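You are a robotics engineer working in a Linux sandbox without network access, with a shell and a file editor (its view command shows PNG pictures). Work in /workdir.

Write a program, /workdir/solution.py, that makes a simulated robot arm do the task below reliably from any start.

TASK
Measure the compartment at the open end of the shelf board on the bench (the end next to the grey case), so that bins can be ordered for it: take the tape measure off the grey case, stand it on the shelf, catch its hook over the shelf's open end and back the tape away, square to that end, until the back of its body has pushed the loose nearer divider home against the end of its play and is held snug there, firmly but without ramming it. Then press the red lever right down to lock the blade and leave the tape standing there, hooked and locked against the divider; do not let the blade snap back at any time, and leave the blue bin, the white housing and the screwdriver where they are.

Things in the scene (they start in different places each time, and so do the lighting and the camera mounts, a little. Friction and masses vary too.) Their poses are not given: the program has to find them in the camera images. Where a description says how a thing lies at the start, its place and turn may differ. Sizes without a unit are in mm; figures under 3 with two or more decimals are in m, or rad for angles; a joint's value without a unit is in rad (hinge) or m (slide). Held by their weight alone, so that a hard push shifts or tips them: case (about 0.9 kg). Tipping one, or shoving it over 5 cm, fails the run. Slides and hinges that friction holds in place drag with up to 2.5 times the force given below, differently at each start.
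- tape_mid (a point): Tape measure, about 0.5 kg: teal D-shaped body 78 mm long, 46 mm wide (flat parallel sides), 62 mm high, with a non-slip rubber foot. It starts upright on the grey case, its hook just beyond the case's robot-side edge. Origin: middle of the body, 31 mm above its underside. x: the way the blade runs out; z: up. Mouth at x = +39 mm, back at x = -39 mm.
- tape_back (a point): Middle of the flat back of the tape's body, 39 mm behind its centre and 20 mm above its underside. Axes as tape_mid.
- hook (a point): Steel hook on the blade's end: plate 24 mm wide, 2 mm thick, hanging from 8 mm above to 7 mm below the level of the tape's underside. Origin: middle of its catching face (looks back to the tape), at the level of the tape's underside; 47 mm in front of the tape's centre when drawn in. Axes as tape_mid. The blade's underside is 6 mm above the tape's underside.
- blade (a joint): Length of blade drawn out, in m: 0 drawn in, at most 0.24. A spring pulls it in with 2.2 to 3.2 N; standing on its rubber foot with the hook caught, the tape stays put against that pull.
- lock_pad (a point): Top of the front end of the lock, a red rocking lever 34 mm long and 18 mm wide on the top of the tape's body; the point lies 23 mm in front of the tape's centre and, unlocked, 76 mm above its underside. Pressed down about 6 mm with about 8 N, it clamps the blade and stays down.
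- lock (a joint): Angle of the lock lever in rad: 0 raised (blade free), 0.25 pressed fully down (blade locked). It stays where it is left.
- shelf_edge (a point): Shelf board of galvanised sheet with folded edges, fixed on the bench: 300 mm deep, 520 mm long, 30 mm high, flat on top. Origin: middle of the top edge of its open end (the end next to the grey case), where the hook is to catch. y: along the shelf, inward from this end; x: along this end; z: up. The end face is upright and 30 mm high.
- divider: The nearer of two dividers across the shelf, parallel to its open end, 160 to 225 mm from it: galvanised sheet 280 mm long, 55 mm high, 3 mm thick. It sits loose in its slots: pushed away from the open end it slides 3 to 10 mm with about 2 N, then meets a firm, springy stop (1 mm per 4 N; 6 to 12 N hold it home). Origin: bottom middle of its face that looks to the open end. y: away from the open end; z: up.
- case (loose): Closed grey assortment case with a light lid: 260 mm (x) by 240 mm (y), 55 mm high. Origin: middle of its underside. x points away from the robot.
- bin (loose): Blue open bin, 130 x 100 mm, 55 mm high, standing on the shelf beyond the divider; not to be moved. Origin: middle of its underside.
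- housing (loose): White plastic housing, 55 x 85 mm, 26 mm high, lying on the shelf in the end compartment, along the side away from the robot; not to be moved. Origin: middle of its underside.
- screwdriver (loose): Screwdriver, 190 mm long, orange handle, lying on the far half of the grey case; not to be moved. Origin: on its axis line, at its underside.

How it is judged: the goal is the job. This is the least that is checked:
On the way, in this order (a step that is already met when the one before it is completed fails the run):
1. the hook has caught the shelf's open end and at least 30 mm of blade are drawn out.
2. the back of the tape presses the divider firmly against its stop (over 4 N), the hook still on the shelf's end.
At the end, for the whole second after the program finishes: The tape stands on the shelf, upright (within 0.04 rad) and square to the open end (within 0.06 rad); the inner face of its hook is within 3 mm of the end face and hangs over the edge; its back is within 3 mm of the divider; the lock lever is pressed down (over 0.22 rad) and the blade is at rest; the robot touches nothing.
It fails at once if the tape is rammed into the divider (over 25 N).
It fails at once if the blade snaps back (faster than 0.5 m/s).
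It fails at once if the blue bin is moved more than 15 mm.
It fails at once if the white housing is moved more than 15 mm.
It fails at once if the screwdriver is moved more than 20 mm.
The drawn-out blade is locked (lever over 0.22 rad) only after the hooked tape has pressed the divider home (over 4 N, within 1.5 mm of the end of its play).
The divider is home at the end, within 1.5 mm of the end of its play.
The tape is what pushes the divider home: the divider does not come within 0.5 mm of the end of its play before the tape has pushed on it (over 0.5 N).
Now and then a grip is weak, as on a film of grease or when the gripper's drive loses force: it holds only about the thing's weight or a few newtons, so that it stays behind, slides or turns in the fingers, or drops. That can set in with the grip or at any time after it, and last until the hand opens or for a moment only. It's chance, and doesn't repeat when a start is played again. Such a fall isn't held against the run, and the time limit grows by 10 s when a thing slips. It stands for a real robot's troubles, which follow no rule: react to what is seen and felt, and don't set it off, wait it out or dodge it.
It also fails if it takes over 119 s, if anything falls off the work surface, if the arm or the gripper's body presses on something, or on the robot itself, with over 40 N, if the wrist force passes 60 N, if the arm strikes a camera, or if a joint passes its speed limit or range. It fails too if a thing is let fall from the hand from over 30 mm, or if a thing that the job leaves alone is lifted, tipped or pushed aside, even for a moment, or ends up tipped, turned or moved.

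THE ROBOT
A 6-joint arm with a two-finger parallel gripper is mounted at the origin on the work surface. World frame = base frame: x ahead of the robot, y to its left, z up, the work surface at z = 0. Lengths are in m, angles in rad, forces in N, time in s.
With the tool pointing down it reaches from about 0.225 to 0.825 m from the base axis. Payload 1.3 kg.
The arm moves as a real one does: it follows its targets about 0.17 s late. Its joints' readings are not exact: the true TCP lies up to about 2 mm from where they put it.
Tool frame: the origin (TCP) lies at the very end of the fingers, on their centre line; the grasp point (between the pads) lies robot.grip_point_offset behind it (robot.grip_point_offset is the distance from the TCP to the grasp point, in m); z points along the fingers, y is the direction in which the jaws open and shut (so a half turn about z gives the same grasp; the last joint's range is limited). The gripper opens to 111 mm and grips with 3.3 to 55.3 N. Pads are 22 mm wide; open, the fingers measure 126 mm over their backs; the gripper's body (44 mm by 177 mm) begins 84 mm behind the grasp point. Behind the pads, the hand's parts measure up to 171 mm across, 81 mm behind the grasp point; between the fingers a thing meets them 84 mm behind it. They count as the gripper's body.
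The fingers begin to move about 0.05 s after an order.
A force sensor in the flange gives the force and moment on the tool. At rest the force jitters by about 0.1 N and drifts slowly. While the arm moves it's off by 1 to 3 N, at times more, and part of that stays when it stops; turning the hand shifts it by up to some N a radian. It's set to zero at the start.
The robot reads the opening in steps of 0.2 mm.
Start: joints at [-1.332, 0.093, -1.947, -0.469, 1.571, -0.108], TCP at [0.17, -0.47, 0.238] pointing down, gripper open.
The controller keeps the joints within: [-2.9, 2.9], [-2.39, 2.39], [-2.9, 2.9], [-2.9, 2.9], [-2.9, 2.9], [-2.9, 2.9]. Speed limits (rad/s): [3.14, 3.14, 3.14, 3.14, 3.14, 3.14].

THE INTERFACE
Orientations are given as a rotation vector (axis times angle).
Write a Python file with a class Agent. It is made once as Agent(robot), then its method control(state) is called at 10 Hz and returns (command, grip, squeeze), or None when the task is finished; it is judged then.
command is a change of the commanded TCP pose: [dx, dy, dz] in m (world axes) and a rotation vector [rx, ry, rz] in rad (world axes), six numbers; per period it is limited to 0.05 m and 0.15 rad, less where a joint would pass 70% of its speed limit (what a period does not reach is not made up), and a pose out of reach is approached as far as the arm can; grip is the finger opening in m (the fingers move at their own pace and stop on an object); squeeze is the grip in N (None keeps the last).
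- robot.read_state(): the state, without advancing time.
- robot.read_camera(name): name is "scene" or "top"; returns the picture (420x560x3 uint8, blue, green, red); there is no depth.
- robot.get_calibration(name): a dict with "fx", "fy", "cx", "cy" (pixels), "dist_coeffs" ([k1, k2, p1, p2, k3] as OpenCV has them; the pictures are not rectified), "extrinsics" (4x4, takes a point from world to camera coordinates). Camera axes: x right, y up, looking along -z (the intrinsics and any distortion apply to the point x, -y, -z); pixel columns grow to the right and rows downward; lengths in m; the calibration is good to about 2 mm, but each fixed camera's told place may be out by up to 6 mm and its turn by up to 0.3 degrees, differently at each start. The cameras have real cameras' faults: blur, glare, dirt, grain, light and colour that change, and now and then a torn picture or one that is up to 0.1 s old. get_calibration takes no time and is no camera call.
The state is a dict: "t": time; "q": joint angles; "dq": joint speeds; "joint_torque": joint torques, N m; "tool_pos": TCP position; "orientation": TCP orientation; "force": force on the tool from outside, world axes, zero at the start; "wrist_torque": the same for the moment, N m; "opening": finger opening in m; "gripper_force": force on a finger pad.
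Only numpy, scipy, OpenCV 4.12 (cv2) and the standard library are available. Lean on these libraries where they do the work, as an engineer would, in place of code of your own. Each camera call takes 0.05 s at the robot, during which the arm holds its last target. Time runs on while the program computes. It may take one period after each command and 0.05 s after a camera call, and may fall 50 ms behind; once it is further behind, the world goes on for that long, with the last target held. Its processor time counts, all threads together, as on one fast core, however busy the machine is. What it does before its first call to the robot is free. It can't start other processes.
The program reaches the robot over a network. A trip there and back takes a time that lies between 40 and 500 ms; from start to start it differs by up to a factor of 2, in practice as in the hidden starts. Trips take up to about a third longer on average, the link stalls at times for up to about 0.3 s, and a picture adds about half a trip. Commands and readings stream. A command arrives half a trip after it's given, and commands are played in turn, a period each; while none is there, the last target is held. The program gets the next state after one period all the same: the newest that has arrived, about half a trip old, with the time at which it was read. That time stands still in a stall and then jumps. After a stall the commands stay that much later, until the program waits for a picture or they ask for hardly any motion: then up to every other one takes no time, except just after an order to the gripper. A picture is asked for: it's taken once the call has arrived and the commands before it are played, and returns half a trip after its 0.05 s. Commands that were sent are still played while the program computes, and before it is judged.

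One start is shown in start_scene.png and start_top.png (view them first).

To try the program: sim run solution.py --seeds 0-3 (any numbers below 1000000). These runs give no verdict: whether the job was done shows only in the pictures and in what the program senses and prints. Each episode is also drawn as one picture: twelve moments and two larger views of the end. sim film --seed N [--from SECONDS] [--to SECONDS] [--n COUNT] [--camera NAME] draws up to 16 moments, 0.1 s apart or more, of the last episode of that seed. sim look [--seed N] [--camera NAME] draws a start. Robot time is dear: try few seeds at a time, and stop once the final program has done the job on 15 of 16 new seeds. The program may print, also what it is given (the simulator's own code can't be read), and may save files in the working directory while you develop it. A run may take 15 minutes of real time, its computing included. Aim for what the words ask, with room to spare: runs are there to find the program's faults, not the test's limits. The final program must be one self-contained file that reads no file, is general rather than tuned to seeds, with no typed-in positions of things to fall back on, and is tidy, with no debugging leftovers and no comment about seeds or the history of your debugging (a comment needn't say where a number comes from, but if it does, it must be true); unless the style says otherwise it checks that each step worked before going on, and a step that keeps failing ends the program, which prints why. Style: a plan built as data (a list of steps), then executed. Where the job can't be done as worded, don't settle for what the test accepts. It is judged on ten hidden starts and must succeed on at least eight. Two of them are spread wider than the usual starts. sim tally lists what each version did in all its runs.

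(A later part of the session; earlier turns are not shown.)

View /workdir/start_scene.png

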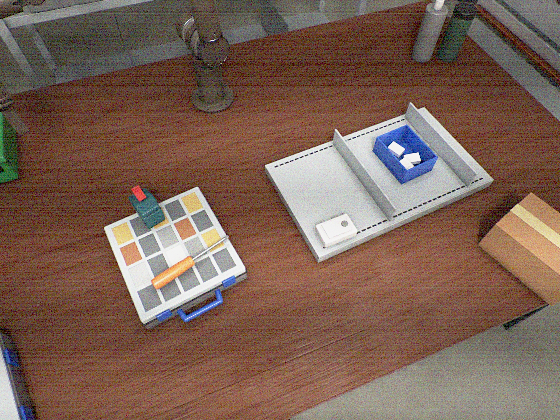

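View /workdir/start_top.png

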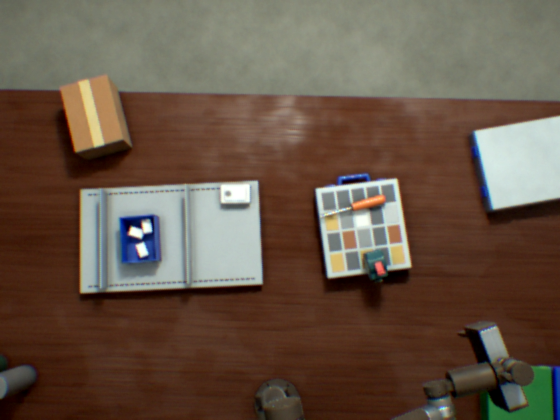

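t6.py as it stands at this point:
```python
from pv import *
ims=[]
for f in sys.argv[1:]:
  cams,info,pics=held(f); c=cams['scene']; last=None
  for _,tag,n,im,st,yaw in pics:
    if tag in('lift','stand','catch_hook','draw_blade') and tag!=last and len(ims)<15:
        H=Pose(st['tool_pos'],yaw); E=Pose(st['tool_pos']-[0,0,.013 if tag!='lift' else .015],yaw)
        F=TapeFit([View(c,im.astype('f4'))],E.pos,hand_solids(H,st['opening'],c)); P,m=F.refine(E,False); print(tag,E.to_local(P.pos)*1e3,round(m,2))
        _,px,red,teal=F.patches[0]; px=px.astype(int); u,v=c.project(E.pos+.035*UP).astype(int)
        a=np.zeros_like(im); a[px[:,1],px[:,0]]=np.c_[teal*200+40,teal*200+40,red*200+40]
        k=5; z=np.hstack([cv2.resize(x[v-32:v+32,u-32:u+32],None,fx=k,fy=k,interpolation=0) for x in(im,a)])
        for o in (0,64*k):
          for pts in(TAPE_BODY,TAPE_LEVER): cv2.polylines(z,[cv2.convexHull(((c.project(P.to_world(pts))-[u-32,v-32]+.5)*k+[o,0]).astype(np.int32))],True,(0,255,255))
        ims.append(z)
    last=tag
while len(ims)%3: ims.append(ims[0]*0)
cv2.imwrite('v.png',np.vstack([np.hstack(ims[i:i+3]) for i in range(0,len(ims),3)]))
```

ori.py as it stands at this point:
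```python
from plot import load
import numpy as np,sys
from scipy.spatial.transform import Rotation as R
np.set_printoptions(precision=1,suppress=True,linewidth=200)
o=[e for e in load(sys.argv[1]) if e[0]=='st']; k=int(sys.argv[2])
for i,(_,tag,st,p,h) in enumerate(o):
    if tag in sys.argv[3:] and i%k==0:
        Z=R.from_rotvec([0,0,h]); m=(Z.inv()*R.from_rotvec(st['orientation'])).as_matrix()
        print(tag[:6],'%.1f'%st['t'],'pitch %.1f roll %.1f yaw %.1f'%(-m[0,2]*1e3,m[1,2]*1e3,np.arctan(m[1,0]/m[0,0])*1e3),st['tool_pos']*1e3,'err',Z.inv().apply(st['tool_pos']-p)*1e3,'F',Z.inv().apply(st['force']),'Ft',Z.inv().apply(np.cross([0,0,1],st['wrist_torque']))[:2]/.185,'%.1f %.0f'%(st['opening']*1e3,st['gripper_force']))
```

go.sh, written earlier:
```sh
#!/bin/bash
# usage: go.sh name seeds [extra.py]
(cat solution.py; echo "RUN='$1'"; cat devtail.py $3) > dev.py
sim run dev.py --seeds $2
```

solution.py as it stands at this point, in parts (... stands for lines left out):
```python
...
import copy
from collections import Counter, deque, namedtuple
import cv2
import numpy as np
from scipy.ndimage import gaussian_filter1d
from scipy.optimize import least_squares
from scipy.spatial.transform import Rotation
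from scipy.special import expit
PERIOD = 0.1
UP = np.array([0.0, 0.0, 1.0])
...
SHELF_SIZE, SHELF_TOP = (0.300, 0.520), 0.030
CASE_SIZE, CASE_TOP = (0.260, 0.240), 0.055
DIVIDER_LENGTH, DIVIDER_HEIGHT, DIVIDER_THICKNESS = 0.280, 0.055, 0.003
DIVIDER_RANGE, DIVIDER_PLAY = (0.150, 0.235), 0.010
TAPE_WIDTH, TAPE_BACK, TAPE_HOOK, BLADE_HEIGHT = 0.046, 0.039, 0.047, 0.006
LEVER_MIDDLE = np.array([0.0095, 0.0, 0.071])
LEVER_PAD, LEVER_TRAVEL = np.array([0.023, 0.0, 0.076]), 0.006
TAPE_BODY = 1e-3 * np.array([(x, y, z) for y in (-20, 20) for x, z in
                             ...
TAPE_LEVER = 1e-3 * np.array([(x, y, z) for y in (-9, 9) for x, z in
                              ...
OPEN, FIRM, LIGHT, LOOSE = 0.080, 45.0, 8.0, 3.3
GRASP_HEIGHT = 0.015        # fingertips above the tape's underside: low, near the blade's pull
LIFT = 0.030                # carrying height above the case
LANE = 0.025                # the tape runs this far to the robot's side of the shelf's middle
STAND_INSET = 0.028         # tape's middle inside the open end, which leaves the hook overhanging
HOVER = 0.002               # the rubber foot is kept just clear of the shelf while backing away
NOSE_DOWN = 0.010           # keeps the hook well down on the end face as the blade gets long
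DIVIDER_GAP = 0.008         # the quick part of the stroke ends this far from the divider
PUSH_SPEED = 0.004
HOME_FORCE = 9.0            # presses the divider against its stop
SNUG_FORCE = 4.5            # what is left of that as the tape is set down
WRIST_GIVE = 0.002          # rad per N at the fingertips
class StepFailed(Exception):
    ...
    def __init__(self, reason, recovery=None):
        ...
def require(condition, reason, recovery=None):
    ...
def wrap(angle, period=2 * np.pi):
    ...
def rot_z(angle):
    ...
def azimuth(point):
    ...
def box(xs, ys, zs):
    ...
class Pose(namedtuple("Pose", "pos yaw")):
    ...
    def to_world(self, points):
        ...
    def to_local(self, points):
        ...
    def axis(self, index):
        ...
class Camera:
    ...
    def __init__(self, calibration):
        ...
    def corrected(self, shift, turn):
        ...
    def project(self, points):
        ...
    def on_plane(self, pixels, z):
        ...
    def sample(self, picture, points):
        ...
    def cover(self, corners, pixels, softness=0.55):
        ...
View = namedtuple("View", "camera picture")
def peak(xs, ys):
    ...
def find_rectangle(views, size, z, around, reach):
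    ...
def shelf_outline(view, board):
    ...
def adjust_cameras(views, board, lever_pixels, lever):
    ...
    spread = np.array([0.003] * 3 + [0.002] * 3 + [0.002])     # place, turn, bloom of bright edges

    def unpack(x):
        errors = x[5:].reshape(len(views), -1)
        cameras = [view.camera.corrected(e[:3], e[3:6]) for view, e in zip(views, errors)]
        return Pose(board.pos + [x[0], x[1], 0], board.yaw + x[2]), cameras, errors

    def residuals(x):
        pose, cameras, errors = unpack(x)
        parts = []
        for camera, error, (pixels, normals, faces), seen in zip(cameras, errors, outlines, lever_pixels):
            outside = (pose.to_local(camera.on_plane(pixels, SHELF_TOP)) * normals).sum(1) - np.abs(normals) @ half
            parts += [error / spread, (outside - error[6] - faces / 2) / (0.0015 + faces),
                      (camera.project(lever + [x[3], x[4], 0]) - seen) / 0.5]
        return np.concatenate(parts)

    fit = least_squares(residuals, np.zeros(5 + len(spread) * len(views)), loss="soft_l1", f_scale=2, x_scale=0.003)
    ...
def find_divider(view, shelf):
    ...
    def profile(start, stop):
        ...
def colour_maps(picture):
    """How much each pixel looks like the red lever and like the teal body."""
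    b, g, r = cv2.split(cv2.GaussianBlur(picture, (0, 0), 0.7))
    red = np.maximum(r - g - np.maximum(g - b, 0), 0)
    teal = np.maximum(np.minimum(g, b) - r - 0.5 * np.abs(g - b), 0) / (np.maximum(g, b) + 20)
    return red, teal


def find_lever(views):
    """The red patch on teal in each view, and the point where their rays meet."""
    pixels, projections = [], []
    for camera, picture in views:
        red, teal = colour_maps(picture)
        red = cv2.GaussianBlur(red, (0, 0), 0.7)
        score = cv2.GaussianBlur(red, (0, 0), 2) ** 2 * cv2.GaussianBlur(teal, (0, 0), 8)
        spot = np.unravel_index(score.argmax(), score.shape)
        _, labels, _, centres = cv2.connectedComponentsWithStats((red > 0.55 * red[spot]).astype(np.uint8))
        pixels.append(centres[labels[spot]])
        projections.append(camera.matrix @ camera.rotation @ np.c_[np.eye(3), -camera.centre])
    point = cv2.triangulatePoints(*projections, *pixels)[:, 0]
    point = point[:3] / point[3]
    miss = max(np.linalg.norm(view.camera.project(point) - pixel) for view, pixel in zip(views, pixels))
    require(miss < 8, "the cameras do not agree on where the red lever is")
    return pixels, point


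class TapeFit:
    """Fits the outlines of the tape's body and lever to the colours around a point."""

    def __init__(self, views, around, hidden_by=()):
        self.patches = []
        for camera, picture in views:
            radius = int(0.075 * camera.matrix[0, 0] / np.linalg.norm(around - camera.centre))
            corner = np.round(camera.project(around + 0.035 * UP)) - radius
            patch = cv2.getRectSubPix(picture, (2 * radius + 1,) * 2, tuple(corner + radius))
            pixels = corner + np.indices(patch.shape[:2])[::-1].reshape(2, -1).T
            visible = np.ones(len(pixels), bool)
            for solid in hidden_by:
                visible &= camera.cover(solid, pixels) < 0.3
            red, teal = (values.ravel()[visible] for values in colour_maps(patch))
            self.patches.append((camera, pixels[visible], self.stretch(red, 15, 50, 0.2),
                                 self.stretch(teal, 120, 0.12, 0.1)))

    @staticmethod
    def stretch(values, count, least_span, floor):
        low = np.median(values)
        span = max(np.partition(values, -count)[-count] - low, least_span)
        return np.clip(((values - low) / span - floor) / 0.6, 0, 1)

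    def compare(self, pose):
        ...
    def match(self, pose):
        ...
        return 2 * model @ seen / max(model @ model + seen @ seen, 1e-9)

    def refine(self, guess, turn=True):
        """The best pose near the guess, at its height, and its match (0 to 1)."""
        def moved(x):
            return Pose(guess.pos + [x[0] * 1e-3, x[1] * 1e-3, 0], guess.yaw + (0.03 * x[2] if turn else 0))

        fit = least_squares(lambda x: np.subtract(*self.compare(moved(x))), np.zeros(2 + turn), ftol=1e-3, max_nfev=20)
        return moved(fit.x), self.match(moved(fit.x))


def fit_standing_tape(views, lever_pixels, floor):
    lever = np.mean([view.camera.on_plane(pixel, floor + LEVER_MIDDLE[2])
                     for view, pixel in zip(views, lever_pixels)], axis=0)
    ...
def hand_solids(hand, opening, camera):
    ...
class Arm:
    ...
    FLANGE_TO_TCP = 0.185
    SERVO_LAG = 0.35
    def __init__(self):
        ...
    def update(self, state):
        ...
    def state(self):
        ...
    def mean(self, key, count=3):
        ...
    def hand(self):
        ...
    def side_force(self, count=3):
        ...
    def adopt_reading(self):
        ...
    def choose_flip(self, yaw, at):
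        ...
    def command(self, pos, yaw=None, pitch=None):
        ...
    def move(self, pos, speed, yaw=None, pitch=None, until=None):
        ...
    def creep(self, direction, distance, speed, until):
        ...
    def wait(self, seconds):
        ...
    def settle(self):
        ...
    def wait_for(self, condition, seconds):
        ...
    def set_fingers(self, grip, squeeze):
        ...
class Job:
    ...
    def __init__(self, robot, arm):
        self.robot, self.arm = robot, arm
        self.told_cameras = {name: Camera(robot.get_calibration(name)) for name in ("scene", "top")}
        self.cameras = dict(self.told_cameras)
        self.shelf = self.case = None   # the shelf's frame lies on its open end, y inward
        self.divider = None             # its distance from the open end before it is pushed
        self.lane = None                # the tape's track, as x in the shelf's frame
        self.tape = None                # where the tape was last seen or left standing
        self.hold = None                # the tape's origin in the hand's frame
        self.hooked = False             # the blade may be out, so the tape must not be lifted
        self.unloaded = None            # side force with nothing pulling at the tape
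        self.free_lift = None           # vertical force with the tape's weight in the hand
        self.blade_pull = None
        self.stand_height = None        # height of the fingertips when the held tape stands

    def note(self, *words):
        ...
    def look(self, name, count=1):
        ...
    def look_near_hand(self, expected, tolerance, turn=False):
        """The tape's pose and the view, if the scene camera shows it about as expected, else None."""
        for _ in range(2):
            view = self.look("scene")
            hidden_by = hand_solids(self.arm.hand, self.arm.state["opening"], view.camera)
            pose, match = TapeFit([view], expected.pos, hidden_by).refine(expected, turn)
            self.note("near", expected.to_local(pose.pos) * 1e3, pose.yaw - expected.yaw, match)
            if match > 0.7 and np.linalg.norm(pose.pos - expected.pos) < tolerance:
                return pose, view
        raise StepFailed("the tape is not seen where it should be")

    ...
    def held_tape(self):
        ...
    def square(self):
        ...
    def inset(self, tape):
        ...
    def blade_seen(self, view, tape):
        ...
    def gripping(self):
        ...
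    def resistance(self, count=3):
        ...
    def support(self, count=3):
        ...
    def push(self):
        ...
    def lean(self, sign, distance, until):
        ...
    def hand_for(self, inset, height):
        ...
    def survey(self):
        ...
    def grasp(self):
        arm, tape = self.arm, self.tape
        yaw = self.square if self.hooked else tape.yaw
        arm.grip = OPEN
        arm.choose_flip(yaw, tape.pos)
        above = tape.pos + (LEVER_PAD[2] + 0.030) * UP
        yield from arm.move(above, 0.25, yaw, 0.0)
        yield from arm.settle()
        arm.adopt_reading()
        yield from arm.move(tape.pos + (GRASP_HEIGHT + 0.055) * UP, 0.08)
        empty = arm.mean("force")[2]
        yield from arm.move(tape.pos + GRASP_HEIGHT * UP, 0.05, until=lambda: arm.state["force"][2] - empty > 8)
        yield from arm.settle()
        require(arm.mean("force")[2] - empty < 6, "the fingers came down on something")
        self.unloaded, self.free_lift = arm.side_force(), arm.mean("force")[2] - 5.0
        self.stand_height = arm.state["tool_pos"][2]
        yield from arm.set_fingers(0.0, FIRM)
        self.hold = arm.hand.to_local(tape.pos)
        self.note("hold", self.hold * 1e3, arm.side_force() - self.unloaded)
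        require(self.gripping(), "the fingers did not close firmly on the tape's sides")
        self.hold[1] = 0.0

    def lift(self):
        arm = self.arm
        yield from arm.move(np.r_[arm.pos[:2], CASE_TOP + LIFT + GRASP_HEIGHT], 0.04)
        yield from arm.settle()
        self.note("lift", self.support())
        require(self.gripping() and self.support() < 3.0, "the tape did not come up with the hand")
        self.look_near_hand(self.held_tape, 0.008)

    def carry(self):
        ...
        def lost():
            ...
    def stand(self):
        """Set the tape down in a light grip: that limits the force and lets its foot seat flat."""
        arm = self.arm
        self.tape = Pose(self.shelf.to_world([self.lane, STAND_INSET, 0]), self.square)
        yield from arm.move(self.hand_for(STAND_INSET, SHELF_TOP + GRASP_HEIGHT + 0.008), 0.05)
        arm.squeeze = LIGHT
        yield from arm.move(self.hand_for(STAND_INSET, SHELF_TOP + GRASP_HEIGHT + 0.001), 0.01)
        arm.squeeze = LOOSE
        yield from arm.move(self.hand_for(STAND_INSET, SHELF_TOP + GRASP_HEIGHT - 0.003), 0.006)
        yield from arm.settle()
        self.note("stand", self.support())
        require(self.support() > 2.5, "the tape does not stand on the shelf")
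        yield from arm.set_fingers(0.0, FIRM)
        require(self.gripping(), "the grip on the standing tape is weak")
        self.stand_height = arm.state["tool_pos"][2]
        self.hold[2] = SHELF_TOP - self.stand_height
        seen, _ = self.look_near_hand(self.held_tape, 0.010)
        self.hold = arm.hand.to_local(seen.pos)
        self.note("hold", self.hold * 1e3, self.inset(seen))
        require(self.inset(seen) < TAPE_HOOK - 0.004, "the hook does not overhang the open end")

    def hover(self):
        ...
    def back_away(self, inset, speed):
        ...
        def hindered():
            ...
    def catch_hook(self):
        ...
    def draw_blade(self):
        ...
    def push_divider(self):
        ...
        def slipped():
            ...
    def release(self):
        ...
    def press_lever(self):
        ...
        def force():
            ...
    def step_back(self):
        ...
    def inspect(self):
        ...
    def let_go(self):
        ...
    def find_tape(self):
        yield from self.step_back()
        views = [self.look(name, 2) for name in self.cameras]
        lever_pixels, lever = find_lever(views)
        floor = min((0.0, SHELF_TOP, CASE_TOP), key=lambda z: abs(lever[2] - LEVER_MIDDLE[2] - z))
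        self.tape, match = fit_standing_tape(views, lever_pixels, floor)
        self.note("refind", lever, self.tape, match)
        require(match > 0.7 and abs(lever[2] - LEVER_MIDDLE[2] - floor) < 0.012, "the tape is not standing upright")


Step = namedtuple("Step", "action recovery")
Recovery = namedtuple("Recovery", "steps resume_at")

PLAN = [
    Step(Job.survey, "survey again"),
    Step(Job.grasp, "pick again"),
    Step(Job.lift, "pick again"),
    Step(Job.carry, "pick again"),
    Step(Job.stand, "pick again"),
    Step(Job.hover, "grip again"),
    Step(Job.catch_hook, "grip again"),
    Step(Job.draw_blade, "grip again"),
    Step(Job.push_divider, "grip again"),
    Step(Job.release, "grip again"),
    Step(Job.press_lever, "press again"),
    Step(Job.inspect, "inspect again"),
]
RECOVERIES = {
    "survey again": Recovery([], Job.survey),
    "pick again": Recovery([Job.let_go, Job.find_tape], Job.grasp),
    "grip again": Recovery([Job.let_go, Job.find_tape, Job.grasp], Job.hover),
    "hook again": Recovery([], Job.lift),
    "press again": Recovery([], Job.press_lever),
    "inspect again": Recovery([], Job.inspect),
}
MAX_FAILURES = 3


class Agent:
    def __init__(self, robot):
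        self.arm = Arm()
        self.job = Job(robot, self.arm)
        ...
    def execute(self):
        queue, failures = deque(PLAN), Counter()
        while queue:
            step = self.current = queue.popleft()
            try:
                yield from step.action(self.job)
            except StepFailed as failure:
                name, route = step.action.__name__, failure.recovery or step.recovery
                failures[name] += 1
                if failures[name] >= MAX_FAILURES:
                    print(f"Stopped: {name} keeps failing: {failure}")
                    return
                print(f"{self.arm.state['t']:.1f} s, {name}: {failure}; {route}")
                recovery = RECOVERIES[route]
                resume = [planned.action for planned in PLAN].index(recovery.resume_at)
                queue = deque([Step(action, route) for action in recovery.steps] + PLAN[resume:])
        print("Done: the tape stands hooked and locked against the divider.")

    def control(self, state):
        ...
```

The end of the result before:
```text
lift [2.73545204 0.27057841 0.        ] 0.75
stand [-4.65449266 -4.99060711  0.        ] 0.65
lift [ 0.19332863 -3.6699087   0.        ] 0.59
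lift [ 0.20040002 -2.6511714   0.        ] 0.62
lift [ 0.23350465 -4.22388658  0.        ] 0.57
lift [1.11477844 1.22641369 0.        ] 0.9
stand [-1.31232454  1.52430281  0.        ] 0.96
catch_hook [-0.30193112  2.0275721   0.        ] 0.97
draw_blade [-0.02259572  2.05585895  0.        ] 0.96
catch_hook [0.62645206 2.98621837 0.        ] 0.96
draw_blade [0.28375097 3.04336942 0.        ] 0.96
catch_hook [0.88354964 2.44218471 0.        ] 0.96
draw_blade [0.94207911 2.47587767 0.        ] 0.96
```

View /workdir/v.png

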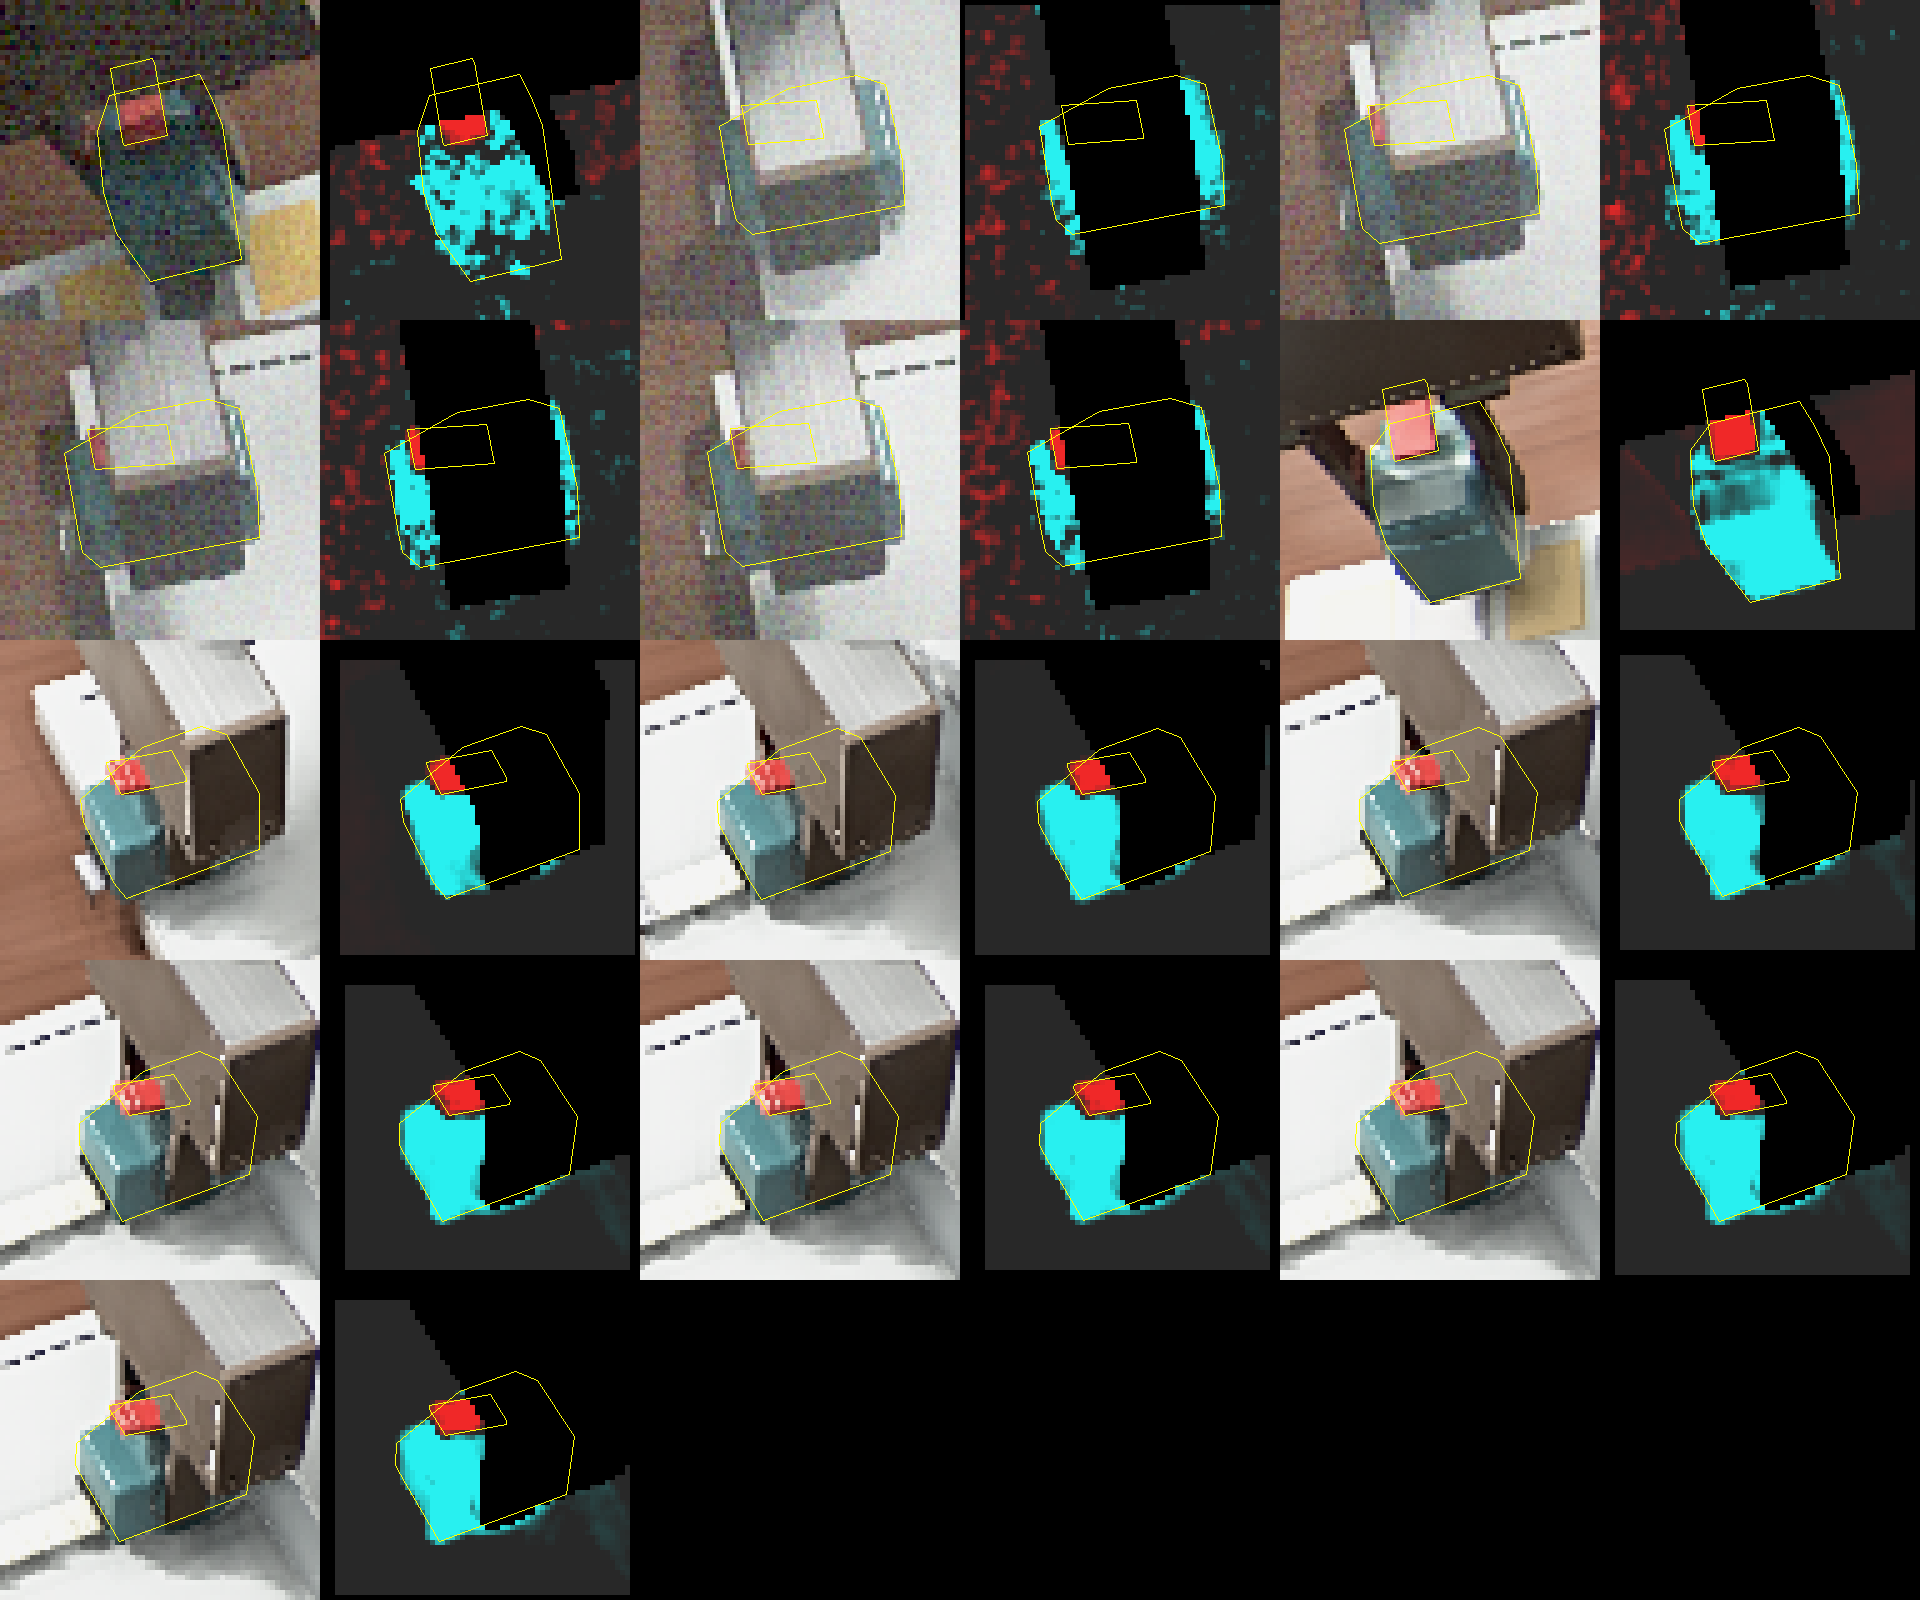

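```bash
cd /workdir; python3 - <<'E'
s=open('solution.py').read()
def rep(a,b):
    global s
    assert a in s,a
    s=s.replace(a,b)
rep("cv2.GaussianBlur(picture, (0, 0), 0.7))\n    red","cv2.GaussianBlur(picture, (0, 0), 0.9))\n    red")
rep("self.stretch(red, 15, 50, 0.2),\n                                 self.stretch(teal, 120, 0.12, 0.1)))","self.stretch(red, 88, 15, 50),\n                                 self.stretch(teal, 50, 100, 0.10)))")
rep('''    def stretch(values, count, least_span, floor):
        low = np.median(values)
''','''    def stretch(values, background, count, least_span):
        """Scale from 0 at the background's percentile to 1 at the `count` strongest pixels."""
        low = np.percentile(values, background)
''')
rep("/ span - floor) / 0.6","/ span - 0.12) / 0.6")
rep('''        fit = least_squares(lambda x: np.subtract(*self.compare(moved(x))), np.zeros(2 + turn), ftol=1e-3, max_nfev=20)
''','''        def residuals(x):
            return np.r_[np.subtract(*self.compare(moved(x))), 0.1 * x]

        fit = least_squares(residuals, np.zeros(2 + turn), ftol=1e-3, max_nfev=20)
''')
rep('''        for _ in range(2):
            view = self.look("scene")''','''        for count in (1, 3):
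            view = self.look("scene", count)''')
rep('''            self.note("near", expected.to_local(pose.pos) * 1e3, pose.yaw - expected.yaw, match)
            if match > 0.7 and np.linalg.norm(pose.pos - expected.pos) < tolerance:''','''            along, across, _ = expected.to_local(pose.pos)
            self.note("near", along * 1e3, across * 1e3, pose.yaw - expected.yaw, match)
            if match > 0.55 and abs(along) < tolerance and abs(across) < 0.012:''')
rep("self.look_near_hand(self.held_tape, 0.010)","self.look_near_hand(self.held_tape, 0.013)")
rep("self.look_near_hand(self.held_tape, 0.008)","self.look_near_hand(self.held_tape, 0.009)")
s=s.replace("self.hooked","self.on_track")
rep("self.on_track = False             # the blade may be out, so the tape must not be lifted","self.on_track = False           # the tape is in place on the shelf; its blade may be out")
rep('''"the tape is not standing upright")
''','''"the tape is not standing upright")
        x, inset, _ = self.shelf.to_local(self.tape.pos)
        self.on_track |= bool(floor == SHELF_TOP and abs(wrap(self.tape.yaw - self.square)) < 0.15
                              and abs(x - self.lane) < 0.030 and 0.010 < inset < TAPE_HOOK - 0.006)
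''')
a=s.index('Step = namedtuple'); b=s.index('MAX_FAILURES')
s=s[:a]+'''Step = namedtuple("Step", "action recovery skip_if", defaults=[None])
Recovery = namedtuple("Recovery", "steps resume_at")


def on_track(job):
    return job.on_track


PLAN = [
    Step(Job.survey, "survey again"),
    Step(Job.grasp, "grip again"),
    Step(Job.lift, "grip again", skip_if=on_track),
    Step(Job.carry, "grip again", skip_if=on_track),
    Step(Job.stand, "grip again", skip_if=on_track),
    Step(Job.hover, "grip again"),
    Step(Job.catch_hook, "grip again"),
    Step(Job.draw_blade, "grip again"),
    Step(Job.push_divider, "grip again"),
    Step(Job.release, "grip again"),
    Step(Job.press_lever, "press again"),
    Step(Job.inspect, "inspect again"),
]
RECOVERIES = {
    "survey again": Recovery([], Job.survey),
    "grip again": Recovery([Job.let_go, Job.find_tape], Job.grasp),
    "hook again": Recovery([], Job.lift),
    "press again": Recovery([], Job.press_lever),
    "inspect again": Recovery([], Job.inspect),
}
'''+s[b:]
rep('''            try:
                yield from step''','''            if step.skip_if and step.skip_if(self.job):
                continue
            try:
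                yield from step''')
open('solution.py','w').write(s)
E
python3 t6.py log/c_9621.pkl log/b_6283.pkl; ./go.sh d 0; python3 ori.py log/d_*.pkl 3 push_divider release press_lever
```

```text
lift [3.3020981  0.25976359 0.        ] 0.82
stand [-4.69685365 -3.91852989  0.        ] 0.9
lift [-0.07199912 -3.38410834  0.        ] 0.89
lift [-0.20110192 -2.31352886  0.        ] 0.89
lift [-0.56648799 -4.2056038   0.        ] 0.86
lift [1.53561829 1.09923165 0.        ] 0.91
stand [-1.71989767  1.48608711  0.        ] 0.96
catch_hook [-0.11710047  1.81202296  0.        ] 0.96
draw_blade [0.27019917 1.82322269 0.        ] 0.95
catch_hook [0.91041409 2.75749103 0.        ] 0.97
draw_blade [0.65918941 2.80668055 0.        ] 0.97
catch_hook [0.88335782 2.40367083 0.        ] 0.96
draw_blade [0.93651583 2.42894844 0.        ] 0.96
seed 0: ran (74.63 s, 0.41 s of it while the program computed)
  peaks (forces smoothed over 0.04 s; joint_speed as a share of its limit): {'wrist_N': 18.99, 'joint_speed': 0.47}
  printed:
    log/d_9621.pkl
      2.9 case Pose(pos=array([ 0.575, -0.344,  0.055]), yaw=np.float64(0.004203673205099845)) 0.8464
      2.9 board Pose(pos=array([0.638, 0.152, 0.03 ]), yaw=np.float64(-0.13579632679489984)) 0.9678
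      2.9 divider 0.2162 5.5745 Pose(pos=array([ 0.598, -0.108,  0.03 ]), yaw=np.float64(-0.15084872796053544)) 0.3
      2.9 tape Pose(pos=array([ 0.466, -0.294,  0.055]), yaw=np.float64(3.0614194695549286)) 0.9298
      9.4 hold [  0.042  -0.155 -15.062] [ 0.306 -0.363  0.   ]
      11.2 lift -2.1964
      11.8 near 4.9609 -0.0923 0.0 0.7831
      19.5 stand 8.7972
      20.8 near -5.4754 -3.6519 0.0 0.8979
      20.8 hold [ -5.429  -3.657 -14.22 ] 0.0336
      26.3 hover -1.0646 -0.0333 0.0005
      29.6 back -0.9516 3.4067 0.0021
      30.1 near 1.327 -0.1159 0.0 0.8915
      30.1 blade 0.1166 0.012 0.0077
      33.9 back -1.2687 3.8367 0.0019
      34.4 near -0.0812 0.6812 0.0 0.8805
      34.4 blade 0.1134 0.012 0.0049
      41.0 push 8.6832 0.0046 2.5152
      44.6 ease 6.9435 0.0034 0.8227
      47.2 set 5.6578 0.0033 -1.2959
      51.7 near 0.8671 0.8701 0.0706 0.7995
      51.7 blade 0.0738 0.002 0.0117
      51.7 rel 0.0024 (np.float64(0.21334364734590058), np.float32(2.2975566))
      64.2 press 16.0032 -0.007
      73.1 final [0.634 0.85  0.   ] 0.0423 0.8835 0.0018 (np.float64(0.22098332629352813), np.float32(6.317928))
      73.1 blade 0.0491 0.006 0.0014
      73.1 blade 0.0786 0.006 -0.0488
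    Done: the tape stands hooked and locked against the divider.
    end t=70.3
seed 0 drawn, picture: /workdir/pics/film_28_0.png
1 run
push_d 33.9 pitch 11.2 roll -1.3 yaw -0.5 [599.4  59.7  46.1] err [ 0.2  0.  -0.1] F [16.2 -5.4 -5.9] Ft [ 6.4 -2.1] 45.7 45
push_d 34.7 pitch 11.1 roll -1.2 yaw -0.3 [599.4  59.7  46.2] err [ 1.3  0.1 -0. ] F [16.  -4.9 -5.4] Ft [ 6.2 -2. ] 45.7 45
push_d 35.0 pitch 10.9 roll -1.1 yaw 0.4 [599.4  60.3  46.2] err [ 2. -0. -0.] F [16.  -4.8 -6. ] Ft [ 6.  -1.9] 45.7 45
push_d 35.3 pitch 11.4 roll -0.6 yaw -0.3 [599.7  61.4  46.4] err [2.  0.1 0.2] F [16.1 -6.2 -5.9] Ft [ 5.8 -2.3] 45.7 45
push_d 35.6 pitch 10.4 roll -0.9 yaw 0.2 [599.9  62.1  46.1] err [ 2.4  0.2 -0.1] F [16.8 -5.5 -5.7] Ft [ 6.1 -2.1] 45.7 45
push_d 35.9 pitch 10.5 roll -0.9 yaw 0.2 [600.1  63.6  46.2] err [2.2 0.2 0. ] F [16.9 -5.9 -5.6] Ft [ 6.  -2.1] 45.7 45
push_d 36.2 pitch 10.2 roll -0.8 yaw 0.1 [600.3  64.6  46.2] err [2.3 0.2 0. ] F [16.3 -4.6 -5.2] Ft [ 6.  -1.9] 45.7 45
push_d 36.5 pitch 8.8 roll -0.9 yaw -0.5 [600.4  64.8  46.1] err [ 3.3  0.2 -0.1] F [17.3 -5.2 -5.7] Ft [ 6.6 -2. ] 45.7 45
push_d 36.8 pitch 7.9 roll -0.8 yaw -0.9 [600.6  65.8  46.1] err [ 3.6  0.3 -0.1] F [18.4 -5.2 -5.6] Ft [ 7.3 -2. ] 45.7 45
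push_d 37.1 pitch 8.9 roll -0.8 yaw -0.8 [600.8  67.6  46.1] err [ 2.9  0.3 -0.1] F [18.3 -3.9 -6.4] Ft [ 7.7 -1.2] 45.7 45
push_d 37.4 pitch 9.8 roll -0.8 yaw -0.5 [601.   69.2  46.2] err [ 2.5  0.2 -0. ] F [18.5 -3.9 -6.7] Ft [ 7.9 -0.8] 45.7 45
push_d 37.7 pitch 9.3 roll -0.8 yaw -0.4 [601.1  69.9  46.2] err [ 2.9  0.2 -0. ] F [19.4 -4.4 -6.5] Ft [ 8.4 -1.2] 45.7 45
push_d 38.0 pitch 8.2 roll -1.0 yaw -0.6 [601.1  70.2  46.2] err [ 3.9  0.2 -0. ] F [20.  -5.1 -5.8] Ft [ 9.  -1.9] 45.7 45
push_d 38.3 pitch 7.1 roll -1.1 yaw -0.7 [601.2  70.4  46.2] err [ 4.9  0.2 -0. ] F [21.1 -5.1 -5.5] Ft [ 9.6 -2.7] 45.7 45
push_d 38.6 pitch 6.2 roll -1.0 yaw -1.1 [601.3  70.6  46.1] err [ 5.9  0.2 -0.1] F [22.  -5.9 -5.1] Ft [10.  -3.2] 45.7 45
push_d 38.8 pitch 5.8 roll -1.0 yaw -1.4 [601.3  70.7  46.1] err [ 7.   0.3 -0.1] F [21.9 -6.1 -5.1] Ft [10.4 -3.2] 45.7 45
push_d 39.2 pitch 4.5 roll -1.1 yaw -2.1 [601.5  70.9  45.9] err [ 7.9  0.4 -0.3] F [22.2 -7.  -4.6] Ft [11.  -3.6] 45.7 45
push_d 39.5 pitch 3.4 roll -1.2 yaw -2.5 [601.6  71.1  45.8] err [ 8.9  0.5 -0.4] F [22.9 -7.  -4.2] Ft [11.6 -3.9] 45.7 45
push_d 39.8 pitch 2.4 roll -1.1 yaw -2.7 [601.7  71.2  45.8] err [10.   0.6 -0.4] F [23.5 -7.  -3.8] Ft [12.2 -4.3] 45.7 45
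push_d 40.1 pitch 1.1 roll -0.9 yaw -2.5 [601.8  71.4  45.7] err [11.   0.7 -0.5] F [24.  -7.8 -3.8] Ft [13.  -4.5] 45.7 45
push_d 40.4 pitch 0.1 roll -0.8 yaw -2.5 [601.9  71.6  45.7] err [11.2  0.8 -0.6] F [24.7 -8.2 -3.1] Ft [13.6 -5.2] 45.7 45
push_d 40.7 pitch -0.5 roll -0.7 yaw -2.7 [602.   71.7  45.6] err [11.1  0.9 -0.6] F [24.5 -8.2 -3.2] Ft [14.  -5.2] 45.7 45
push_d 41.0 pitch -0.8 roll -0.7 yaw -3.0 [602.1  71.7  45.5] err [10.6  0.9 -0.7] F [25.  -8.6 -3.4] Ft [14.4 -5.4] 45.7 45
push_d 41.3 pitch -0.8 roll -0.7 yaw -3.0 [602.1  71.7  45.5] err [ 9.4  0.9 -0.7] F [24.9 -8.5 -2.6] Ft [14.4 -5.4] 45.7 45
push_d 41.6 pitch -0.3 roll -0.8 yaw -2.9 [602.1  71.8  45.5] err [ 8.1  0.9 -0.7] F [25.1 -8.5 -3.3] Ft [14.8 -5.3] 45.7 45
push_d 41.9 pitch -0.1 roll -0.8 yaw -2.9 [602.1  71.8  45.5] err [ 6.9  0.9 -0.7] F [25.1 -8.5 -3.3] Ft [14.9 -5.3] 45.7 45
push_d 42.2 pitch 0.0 roll -0.8 yaw -2.9 [602.1  71.8  45.5] err [ 5.7  0.9 -0.7] F [25.1 -8.4 -3.5] Ft [15.  -5.3] 45.7 45
push_d 42.5 pitch 0.2 roll -0.9 yaw -2.7 [602.1  71.9  45.5] err [ 4.5  0.9 -0.7] F [25.6 -8.3 -3.3] Ft [15.2 -5.2] 45.7 45
push_d 42.8 pitch 0.6 roll -0.9 yaw -2.2 [602.1  71.8  45.5] err [ 3.3  0.9 -0.7] F [24.9 -8.  -3.6] Ft [15.1 -5.3] 45.7 45
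push_d 43.1 pitch 2.2 roll -1.4 yaw -1.8 [602.2  71.6  45.5] err [ 2.3  1.  -0.7] F [24.6 -9.  -2.8] Ft [14.9 -5.8] 45.7 45
push_d 43.4 pitch 4.0 roll -1.8 yaw -1.0 [602.2  71.4  45.5] err [ 1.4  1.1 -0.7] F [23.4 -9.  -3.1] Ft [14.5 -6. ] 45.7 45
push_d 43.7 pitch 5.3 roll -2.1 yaw -0.4 [602.2  71.2  45.5] err [ 0.4  1.1 -0.8] F [22.6 -9.3 -3.1] Ft [14.1 -5.9] 45.7 45
push_d 44.0 pitch 6.4 roll -2.3 yaw 0.1 [602.3  71.   45.4] err [-0.3  1.2 -0.8] F [22.3 -8.8 -3.5] Ft [13.7 -5.8] 45.7 45
push_d 44.2 pitch 7.4 roll -2.5 yaw 0.9 [602.3  70.8  45.4] err [-0.1  1.3 -0.8] F [22.1 -8.4 -4. ] Ft [13.2 -5.4] 45.7 45
releas 44.6 pitch 8.5 roll -2.7 yaw 1.6 [602.4  70.6  45.4] err [ 0.1  1.4 -0.7] F [21.5 -8.3 -4.7] Ft [12.6 -5.1] 45.7 45
releas 44.9 pitch 8.5 roll -2.7 yaw 1.6 [602.4  70.6  45.4] err [0.1 1.3 1. ] F [21.1 -8.2 -4.7] Ft [12.6 -5.2] 45.7 45
releas 45.2 pitch 8.5 roll -2.8 yaw 1.6 [602.4  70.6  45.4] err [0.1 1.3 1.7] F [21.4 -8.1 -4.9] Ft [12.6 -5.1] 45.7 45
releas 45.5 pitch 8.1 roll -2.6 yaw 1.6 [602.4  70.5  45.4] err [0.2 1.4 1.7] F [21.2 -8.7 -5.3] Ft [12.4 -5.2] 45.7 45
releas 45.8 pitch 7.1 roll -1.7 yaw 0.4 [602.5  70.4  45.4] err [0.3 1.5 1.7] F [20.4 -7.6 -5.6] Ft [11.4 -4.8] 45.7 45
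releas 46.0 pitch 7.0 roll -1.6 yaw 0.4 [602.5  70.4  45.4] err [0.3 1.5 1.7] F [20.4 -7.6 -5.9] Ft [11.3 -4.7] 45.7 45
releas 46.4 pitch 7.0 roll -1.6 yaw 0.4 [602.5  70.4  45.4] err [0.3 1.5 1.7] F [20.5 -8.1 -6. ] Ft [11.3 -4.8] 45.7 45
releas 46.7 pitch 7.0 roll -1.7 yaw 0.4 [602.5  70.4  45.4] err [0.3 1.5 1.7] F [20.3 -7.8 -5.6] Ft [11.4 -4.8] 45.7 45
releas 47.0 pitch 7.0 roll -1.6 yaw 0.4 [602.5  70.4  45.4] err [0.3 1.5 1.7] F [20.  -7.9 -5.8] Ft [11.4 -4.8] 45.7 45
releas 47.3 pitch 7.0 roll -1.6 yaw 0.4 [602.5  70.4  45.4] err [0.1 0.4 0.4] F [20.2 -8.  -5.7] Ft [11.4 -4.7] 45.7 45
releas 47.6 pitch 7.0 roll -1.6 yaw 0.4 [602.5  70.4  45.4] err [-0.  0. -0.] F [20.5 -7.7 -5.7] Ft [11.4 -4.8] 45.7 45
releas 47.9 pitch 14.6 roll 5.8 yaw 8.1 [604.8  74.4  47.6] err [-4.3  1.6  2.2] F [12.6 -3.2 -1.8] Ft [ 2.4 -0.8] 78.7 0
releas 48.2 pitch 6.4 roll 3.1 yaw 10.6 [603.6  76.9  47.2] err [-6.6  0.   1.9] F [13.9 -4.2 -0.4] Ft [ 2.5 -0.8] 80.1 0
releas 48.5 pitch -2.9 roll 2.6 yaw -2.7 [604.   67.8  46.4] err [2.3 1.8 1.1] F [12.9 -4.4 -0.3] Ft [ 2.4 -0.8] 80.1 0
releas 48.7 pitch -3.6 roll 2.3 yaw -5.1 [604.1  66.4  46.2] err [ 3.7  2.1 -0.8] F [12.  -3.8 -0.1] Ft [ 2.1 -0.7] 80.1 0
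releas 49.1 pitch -3.8 roll 0.3 yaw -5.2 [603.3  66.4  45.3] err [  3.8   1.3 -23.6] F [13.4 -4.1  0.5] Ft [ 2.3 -0.9] 80.1 0
releas 49.4 pitch -3.7 roll -2.8 yaw -5.2 [602.6  66.5  44.8] err [  3.8   0.6 -57.6] F [12.8 -3.6  0. ] Ft [ 2.3 -0.7] 80.1 0
releas 49.6 pitch -3.1 roll -14.4 yaw -5.0 [598.7  67.2  53.7] err [  3.7  -3.3 -70.7] F [13.4 -4.3 -1.3] Ft [ 2.5 -0.7] 80.1 0
releas 50.0 pitch 0.2 roll -1.7 yaw -0.5 [602.4  70.2  97.1] err [  0.2  -0.1 -28.9] F [13.3 -3.6 -0.8] Ft [ 2.4 -0.7] 80.1 0
releas 50.3 pitch 0.7 roll -0.2 yaw 0.1 [602.8  70.6 121.9] err [-0.3  0.2 -4.1] F [13.6 -3.8 -1.1] Ft [ 2.4 -0.7] 80.1 0
releas 50.6 pitch 0.5 roll -1.8 yaw 0.1 [602.4  70.6 125.5] err [-0.2 -0.1 -0.5] F [12.6 -4.4 -0.9] Ft [ 2.3 -0.7] 40.6 0
releas 50.9 pitch 0.6 roll -1.2 yaw 0.1 [602.6  70.6 125.9] err [-0.3  0.  -0.1] F [13.6 -4.3 -1.1] Ft [ 2.4 -0.8] 1.1 0
press_ 51.2 pitch 0.6 roll -1.0 yaw 0.1 [602.7  70.6 126. ] err [-0.9  0.   0.5] F [13.2 -4.3 -0.9] Ft [ 2.4 -0.8] 0.4 0
press_ 52.0 pitch 0.8 roll -1.0 yaw 0.1 [602.7  70.7 126. ] err [-8.6 -0.3  6.6] F [13.6 -4.2 -0.8] Ft [ 2.4 -0.8] 0.4 0
press_ 52.3 pitch 1.1 roll 0.1 yaw 2.1 [602.9  70.6 126.1] err [-18.   -0.4  14.3] F [13.5 -4.5 -1.6] Ft [ 2.5 -0.8] 0.4 0
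press_ 52.6 pitch 4.9 roll 9.4 yaw 6.4 [603.7  66.5 125.1] err [-16.4   0.9  15.1] F [12.8 -3.8  0.3] Ft [ 2.3 -0.7] 0.4 0
press_ 52.9 pitch -0.3 roll 1.2 yaw -1.5 [601.2  52.  113.2] err [-1.6  0.6  3.2] F [11.9 -4.5  0.2] Ft [ 2.3 -0.9] 0.4 0
press_ 53.2 pitch -1.0 roll -0.2 yaw -7.2 [601.   46.1 110.3] err [4.2 1.3 0.3] F [13.1 -3.9  0.6] Ft [ 2.4 -0.8] 0.4 0
press_ 53.5 pitch -0.0 roll -0.7 yaw -2.9 [600.7  48.8 110.1] err [1.6 0.6 0.1] F [12.8 -4.5  0.6] Ft [ 2.3 -0.8] 0.4 0
press_ 53.8 pitch 0.5 roll -0.8 yaw -0.2 [600.6  50.6 110. ] err [-0.1  0.2  0. ] F [13.9 -4.3 -0.7] Ft [ 2.6 -0.8] 0.4 0
press_ 54.1 pitch 0.6 roll -0.9 yaw 0.1 [600.6  50.8 110. ] err [-0.3  0.1  0.6] F [13.9 -4.3 -0.6] Ft [ 2.5 -0.8] 0.4 0
press_ 54.4 pitch 0.6 roll -0.9 yaw 0.2 [600.5  50.8 110. ] err [-0.3  0.1  1.2] F [14.1 -4.5 -0.2] Ft [ 2.5 -0.8] 0.4 0
press_ 54.7 pitch 0.7 roll -0.8 yaw 0.1 [600.6  50.8 109.5] err [-0.3  0.2  1.3] F [13.4 -4.5 -0.6] Ft [ 2.5 -0.7] 0.4 0
press_ 55.0 pitch 0.6 roll -0.9 yaw 0.1 [600.6  50.8 108.8] err [-0.3  0.1  1.2] F [12.9 -4.8 -0.3] Ft [ 2.3 -0.9] 0.4 0
press_ 55.2 pitch 0.7 roll -0.3 yaw 0.1 [600.8  50.8 108.5] err [-0.4  0.3  1.5] F [13.  -4.6 -0.7] Ft [ 2.3 -0.8] 0.4 0
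press_ 55.6 pitch 0.6 roll -1.0 yaw 0.2 [600.5  50.8 107.5] err [-0.3  0.   1.1] F [12.8 -4.  -0.3] Ft [ 2.3 -0.7] 0.4 0
press_ 55.9 pitch 0.8 roll -0.9 yaw 0.1 [600.5  50.8 107. ] err [-0.4  0.1  1.2] F [12.9 -4.3  0.1] Ft [ 2.3 -0.8] 0.4 0
press_ 56.2 pitch 0.8 roll -0.9 yaw 0.2 [600.5  50.8 106.4] err [-0.4  0.1  1.2] F [13.6 -4.3 -0.8] Ft [ 2.5 -0.8] 0.4 0
press_ 56.5 pitch 0.8 roll -0.9 yaw 0.2 [600.6  50.8 105.9] err [-0.4  0.1  1.3] F [13.3 -4.3 -0.4] Ft [ 2.5 -0.8] 0.4 0
press_ 56.8 pitch 0.8 roll -0.1 yaw 0.1 [600.7  50.8 105.7] err [-0.4  0.2  1.7] F [13.7 -5.2  1.7] Ft [ 2.6 -1.9] 0.4 1
press_ 57.1 pitch 0.7 roll 1.2 yaw -3.2 [601.   50.7 105.5] err [-0.4  0.6  2.1] F [13.9 -6.7  3.9] Ft [ 3.  -3.3] 0.4 2
press_ 57.4 pitch 0.5 roll 2.7 yaw -5.4 [601.4  50.6 105.5] err [-0.3  1.   2.7] F [14.2 -7.4  6.1] Ft [ 3.2 -3.9] 0.4 3
press_ 57.7 pitch 0.4 roll 4.2 yaw -5.8 [601.8  50.6 105.5] err [-0.3  1.4  3.3] F [13.9 -7.8  7.3] Ft [ 3.4 -4.3] 0.4 3
press_ 58.0 pitch 0.2 roll 4.7 yaw -6.1 [601.9  50.4 105.1] err [-0.1  1.5  3.5] F [13.6 -7.5  6.6] Ft [ 3.5 -4.3] 0.4 4
press_ 58.3 pitch 0.1 roll 4.5 yaw -6.6 [601.9  50.1 104.4] err [0.2 1.5 3.4] F [13.9 -8.4  7.3] Ft [ 3.6 -4.5] 0.4 4
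press_ 58.6 pitch 0.1 roll 4.2 yaw -7.0 [601.8  49.8 103.7] err [0.5 1.5 3.3] F [13.9 -7.6  7.1] Ft [ 3.5 -4.5] 0.4 3
press_ 58.8 pitch 0.1 roll 4.1 yaw -7.3 [601.8  49.6 103.2] err [0.6 1.5 3.4] F [13.  -7.5  6.8] Ft [ 3.4 -4.4] 0.4 3
press_ 59.2 pitch -0.6 roll 3.9 yaw -7.5 [601.7  49.4 102.5] err [0.9 1.5 3.3] F [13.9 -7.6  6.9] Ft [ 3.8 -4.6] 0.4 3
press_ 59.4 pitch -1.1 roll 3.8 yaw -7.5 [601.7  49.2 101.8] err [1.1 1.5 3.2] F [14.2 -7.4  6.8] Ft [ 4.  -4.6] 0.4 3
press_ 59.8 pitch -1.8 roll 3.8 yaw -7.6 [601.6  49.  101.1] err [1.3 1.5 3.1] F [14.1 -7.4  6.7] Ft [ 4.3 -4.6] 0.4 3
press_ 60.1 pitch -2.4 roll 3.6 yaw -7.6 [601.6  48.9 100.5] err [1.4 1.4 3.1] F [14.4 -7.2  6.4] Ft [ 4.5 -4.6] 0.4 3
press_ 60.4 pitch -2.9 roll 3.6 yaw -7.0 [601.5  48.7  99.9] err [1.6 1.4 3.1] F [14.2 -7.8  6.7] Ft [ 4.6 -4.8] 0.4 4
press_ 60.7 pitch -3.4 roll 3.8 yaw -0.6 [601.6  48.6  99.3] err [1.7 1.4 3.1] F [15.5 -7.9  7.8] Ft [ 4.9 -5.3] 0.4 4
press_ 61.0 pitch -3.6 roll 4.1 yaw 5.4 [601.6  48.5  99. ] err [1.8 1.5 3.4] F [16.1 -7.8  8.8] Ft [ 5.1 -5.5] 0.4 4
press_ 61.3 pitch -3.8 roll 5.1 yaw 5.5 [601.8  48.4  98.8] err [1.9 1.7 3.8] F [16.2 -7.7  8.6] Ft [ 5.2 -5.9] 0.4 4
press_ 61.6 pitch -4.0 roll 6.4 yaw 5.5 [602.2  48.3  98.7] err [1.9 2.1 4.3] F [15.7 -9.   9.6] Ft [ 5.4 -6.4] 0.4 5
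press_ 61.9 pitch -4.1 roll 7.9 yaw 5.5 [602.5  48.2  98.7] err [2.  2.4 4.9] F [15.5 -8.8 10.6] Ft [ 5.4 -6.8] 0.4 5
press_ 62.2 pitch -4.2 roll 9.4 yaw 5.5 [602.9  48.   98.7] err [2.  2.9 5.5] F [15.7 -9.7 11.4] Ft [ 5.5 -7.2] 0.4 6
press_ 62.5 pitch -4.2 roll 11.3 yaw 5.5 [603.4  48.   98.8] err [2.  3.3 6.2] F [ 16.3 -10.   12.9] Ft [ 5.8 -7.5] 0.4 6
press_ 62.8 pitch -4.3 roll 13.1 yaw 5.5 [603.9  47.9  98.9] err [2.1 3.8 6.7] F [ 16.5 -10.3  13.5] Ft [ 5.9 -7.7] 0.4 7
press_ 63.1 pitch -4.3 roll 15.0 yaw 5.7 [604.4  47.8  99. ] err [2.1 4.3 6.8] F [ 16.3 -10.9  15. ] Ft [ 6. -8.] 0.4 7
press_ 63.4 pitch -4.3 roll 16.2 yaw 5.7 [604.7  47.7  99. ] err [2.1 4.7 6.8] F [ 16.2 -10.7  15.4] Ft [ 6. -8.] 0.4 7
press_ 63.7 pitch -4.4 roll 16.3 yaw 5.7 [604.7  47.7  99. ] err [2.1 4.7 6.8] F [ 16.8 -11.1  15.3] Ft [ 6.1 -8.1] 0.4 7
press_ 64.0 pitch -4.3 roll 16.3 yaw 5.7 [604.7  47.7  99. ] err [2.1 4.7 6.8] F [ 17.  -10.6  15.2] Ft [ 6.1 -8. ] 0.4 7
press_ 64.8 pitch -4.3 roll 16.3 yaw 5.7 [604.7  47.7  99.1] err [2.1 4.7 6.5] F [ 16.8 -10.8  15.5] Ft [ 6.1 -8. ] 0.4 7
press_ 65.2 pitch -4.3 roll 16.3 yaw 5.7 [604.7  47.7  99. ] err [2.1 4.7 4.5] F [ 16.7 -10.9  15.4] Ft [ 6.1 -8. ] 0.4 7
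press_ 65.5 pitch -4.3 roll 16.3 yaw 5.7 [604.7  47.7  99.1] err [2.1 4.7 1.4] F [ 16.8 -10.8  15.4] Ft [ 6.1 -8. ] 0.4 7
press_ 65.8 pitch -4.3 roll 14.7 yaw 5.7 [604.4  47.8  98.9] err [ 2.1  4.4 -2.4] F [ 17.3 -10.1  16.4] Ft [ 6.  -7.8] 0.4 8
press_ 66.1 pitch -4.3 roll 9.8 yaw 5.8 [603.2  48.1  98.6] err [ 2.   3.2 -6.2] F [16.8 -9.6 15.9] Ft [ 5.7 -7.8] 0.4 8
press_ 66.3 pitch -4.1 roll 1.9 yaw 5.9 [601.1  48.5  98.1] err [ 1.9  1.  -9. ] F [15.5 -8.4 12.6] Ft [ 4.7 -6.2] 0.4 6
press_ 66.6 pitch -4.0 roll -3.5 yaw -0.0 [600.1  48.6  98.1] err [ 1.9  0.  -9.9] F [14.3 -1.3  4. ] Ft [3.2 2.1] 0.4 2
press_ 67.0 pitch 0.5 roll -11.3 yaw -3.9 [597.7  50.3 101.4] err [  0.6  -2.6 -24.9] F [12.9 -3.6 -1.1] Ft [ 2.4 -0.6] 0.4 0
```

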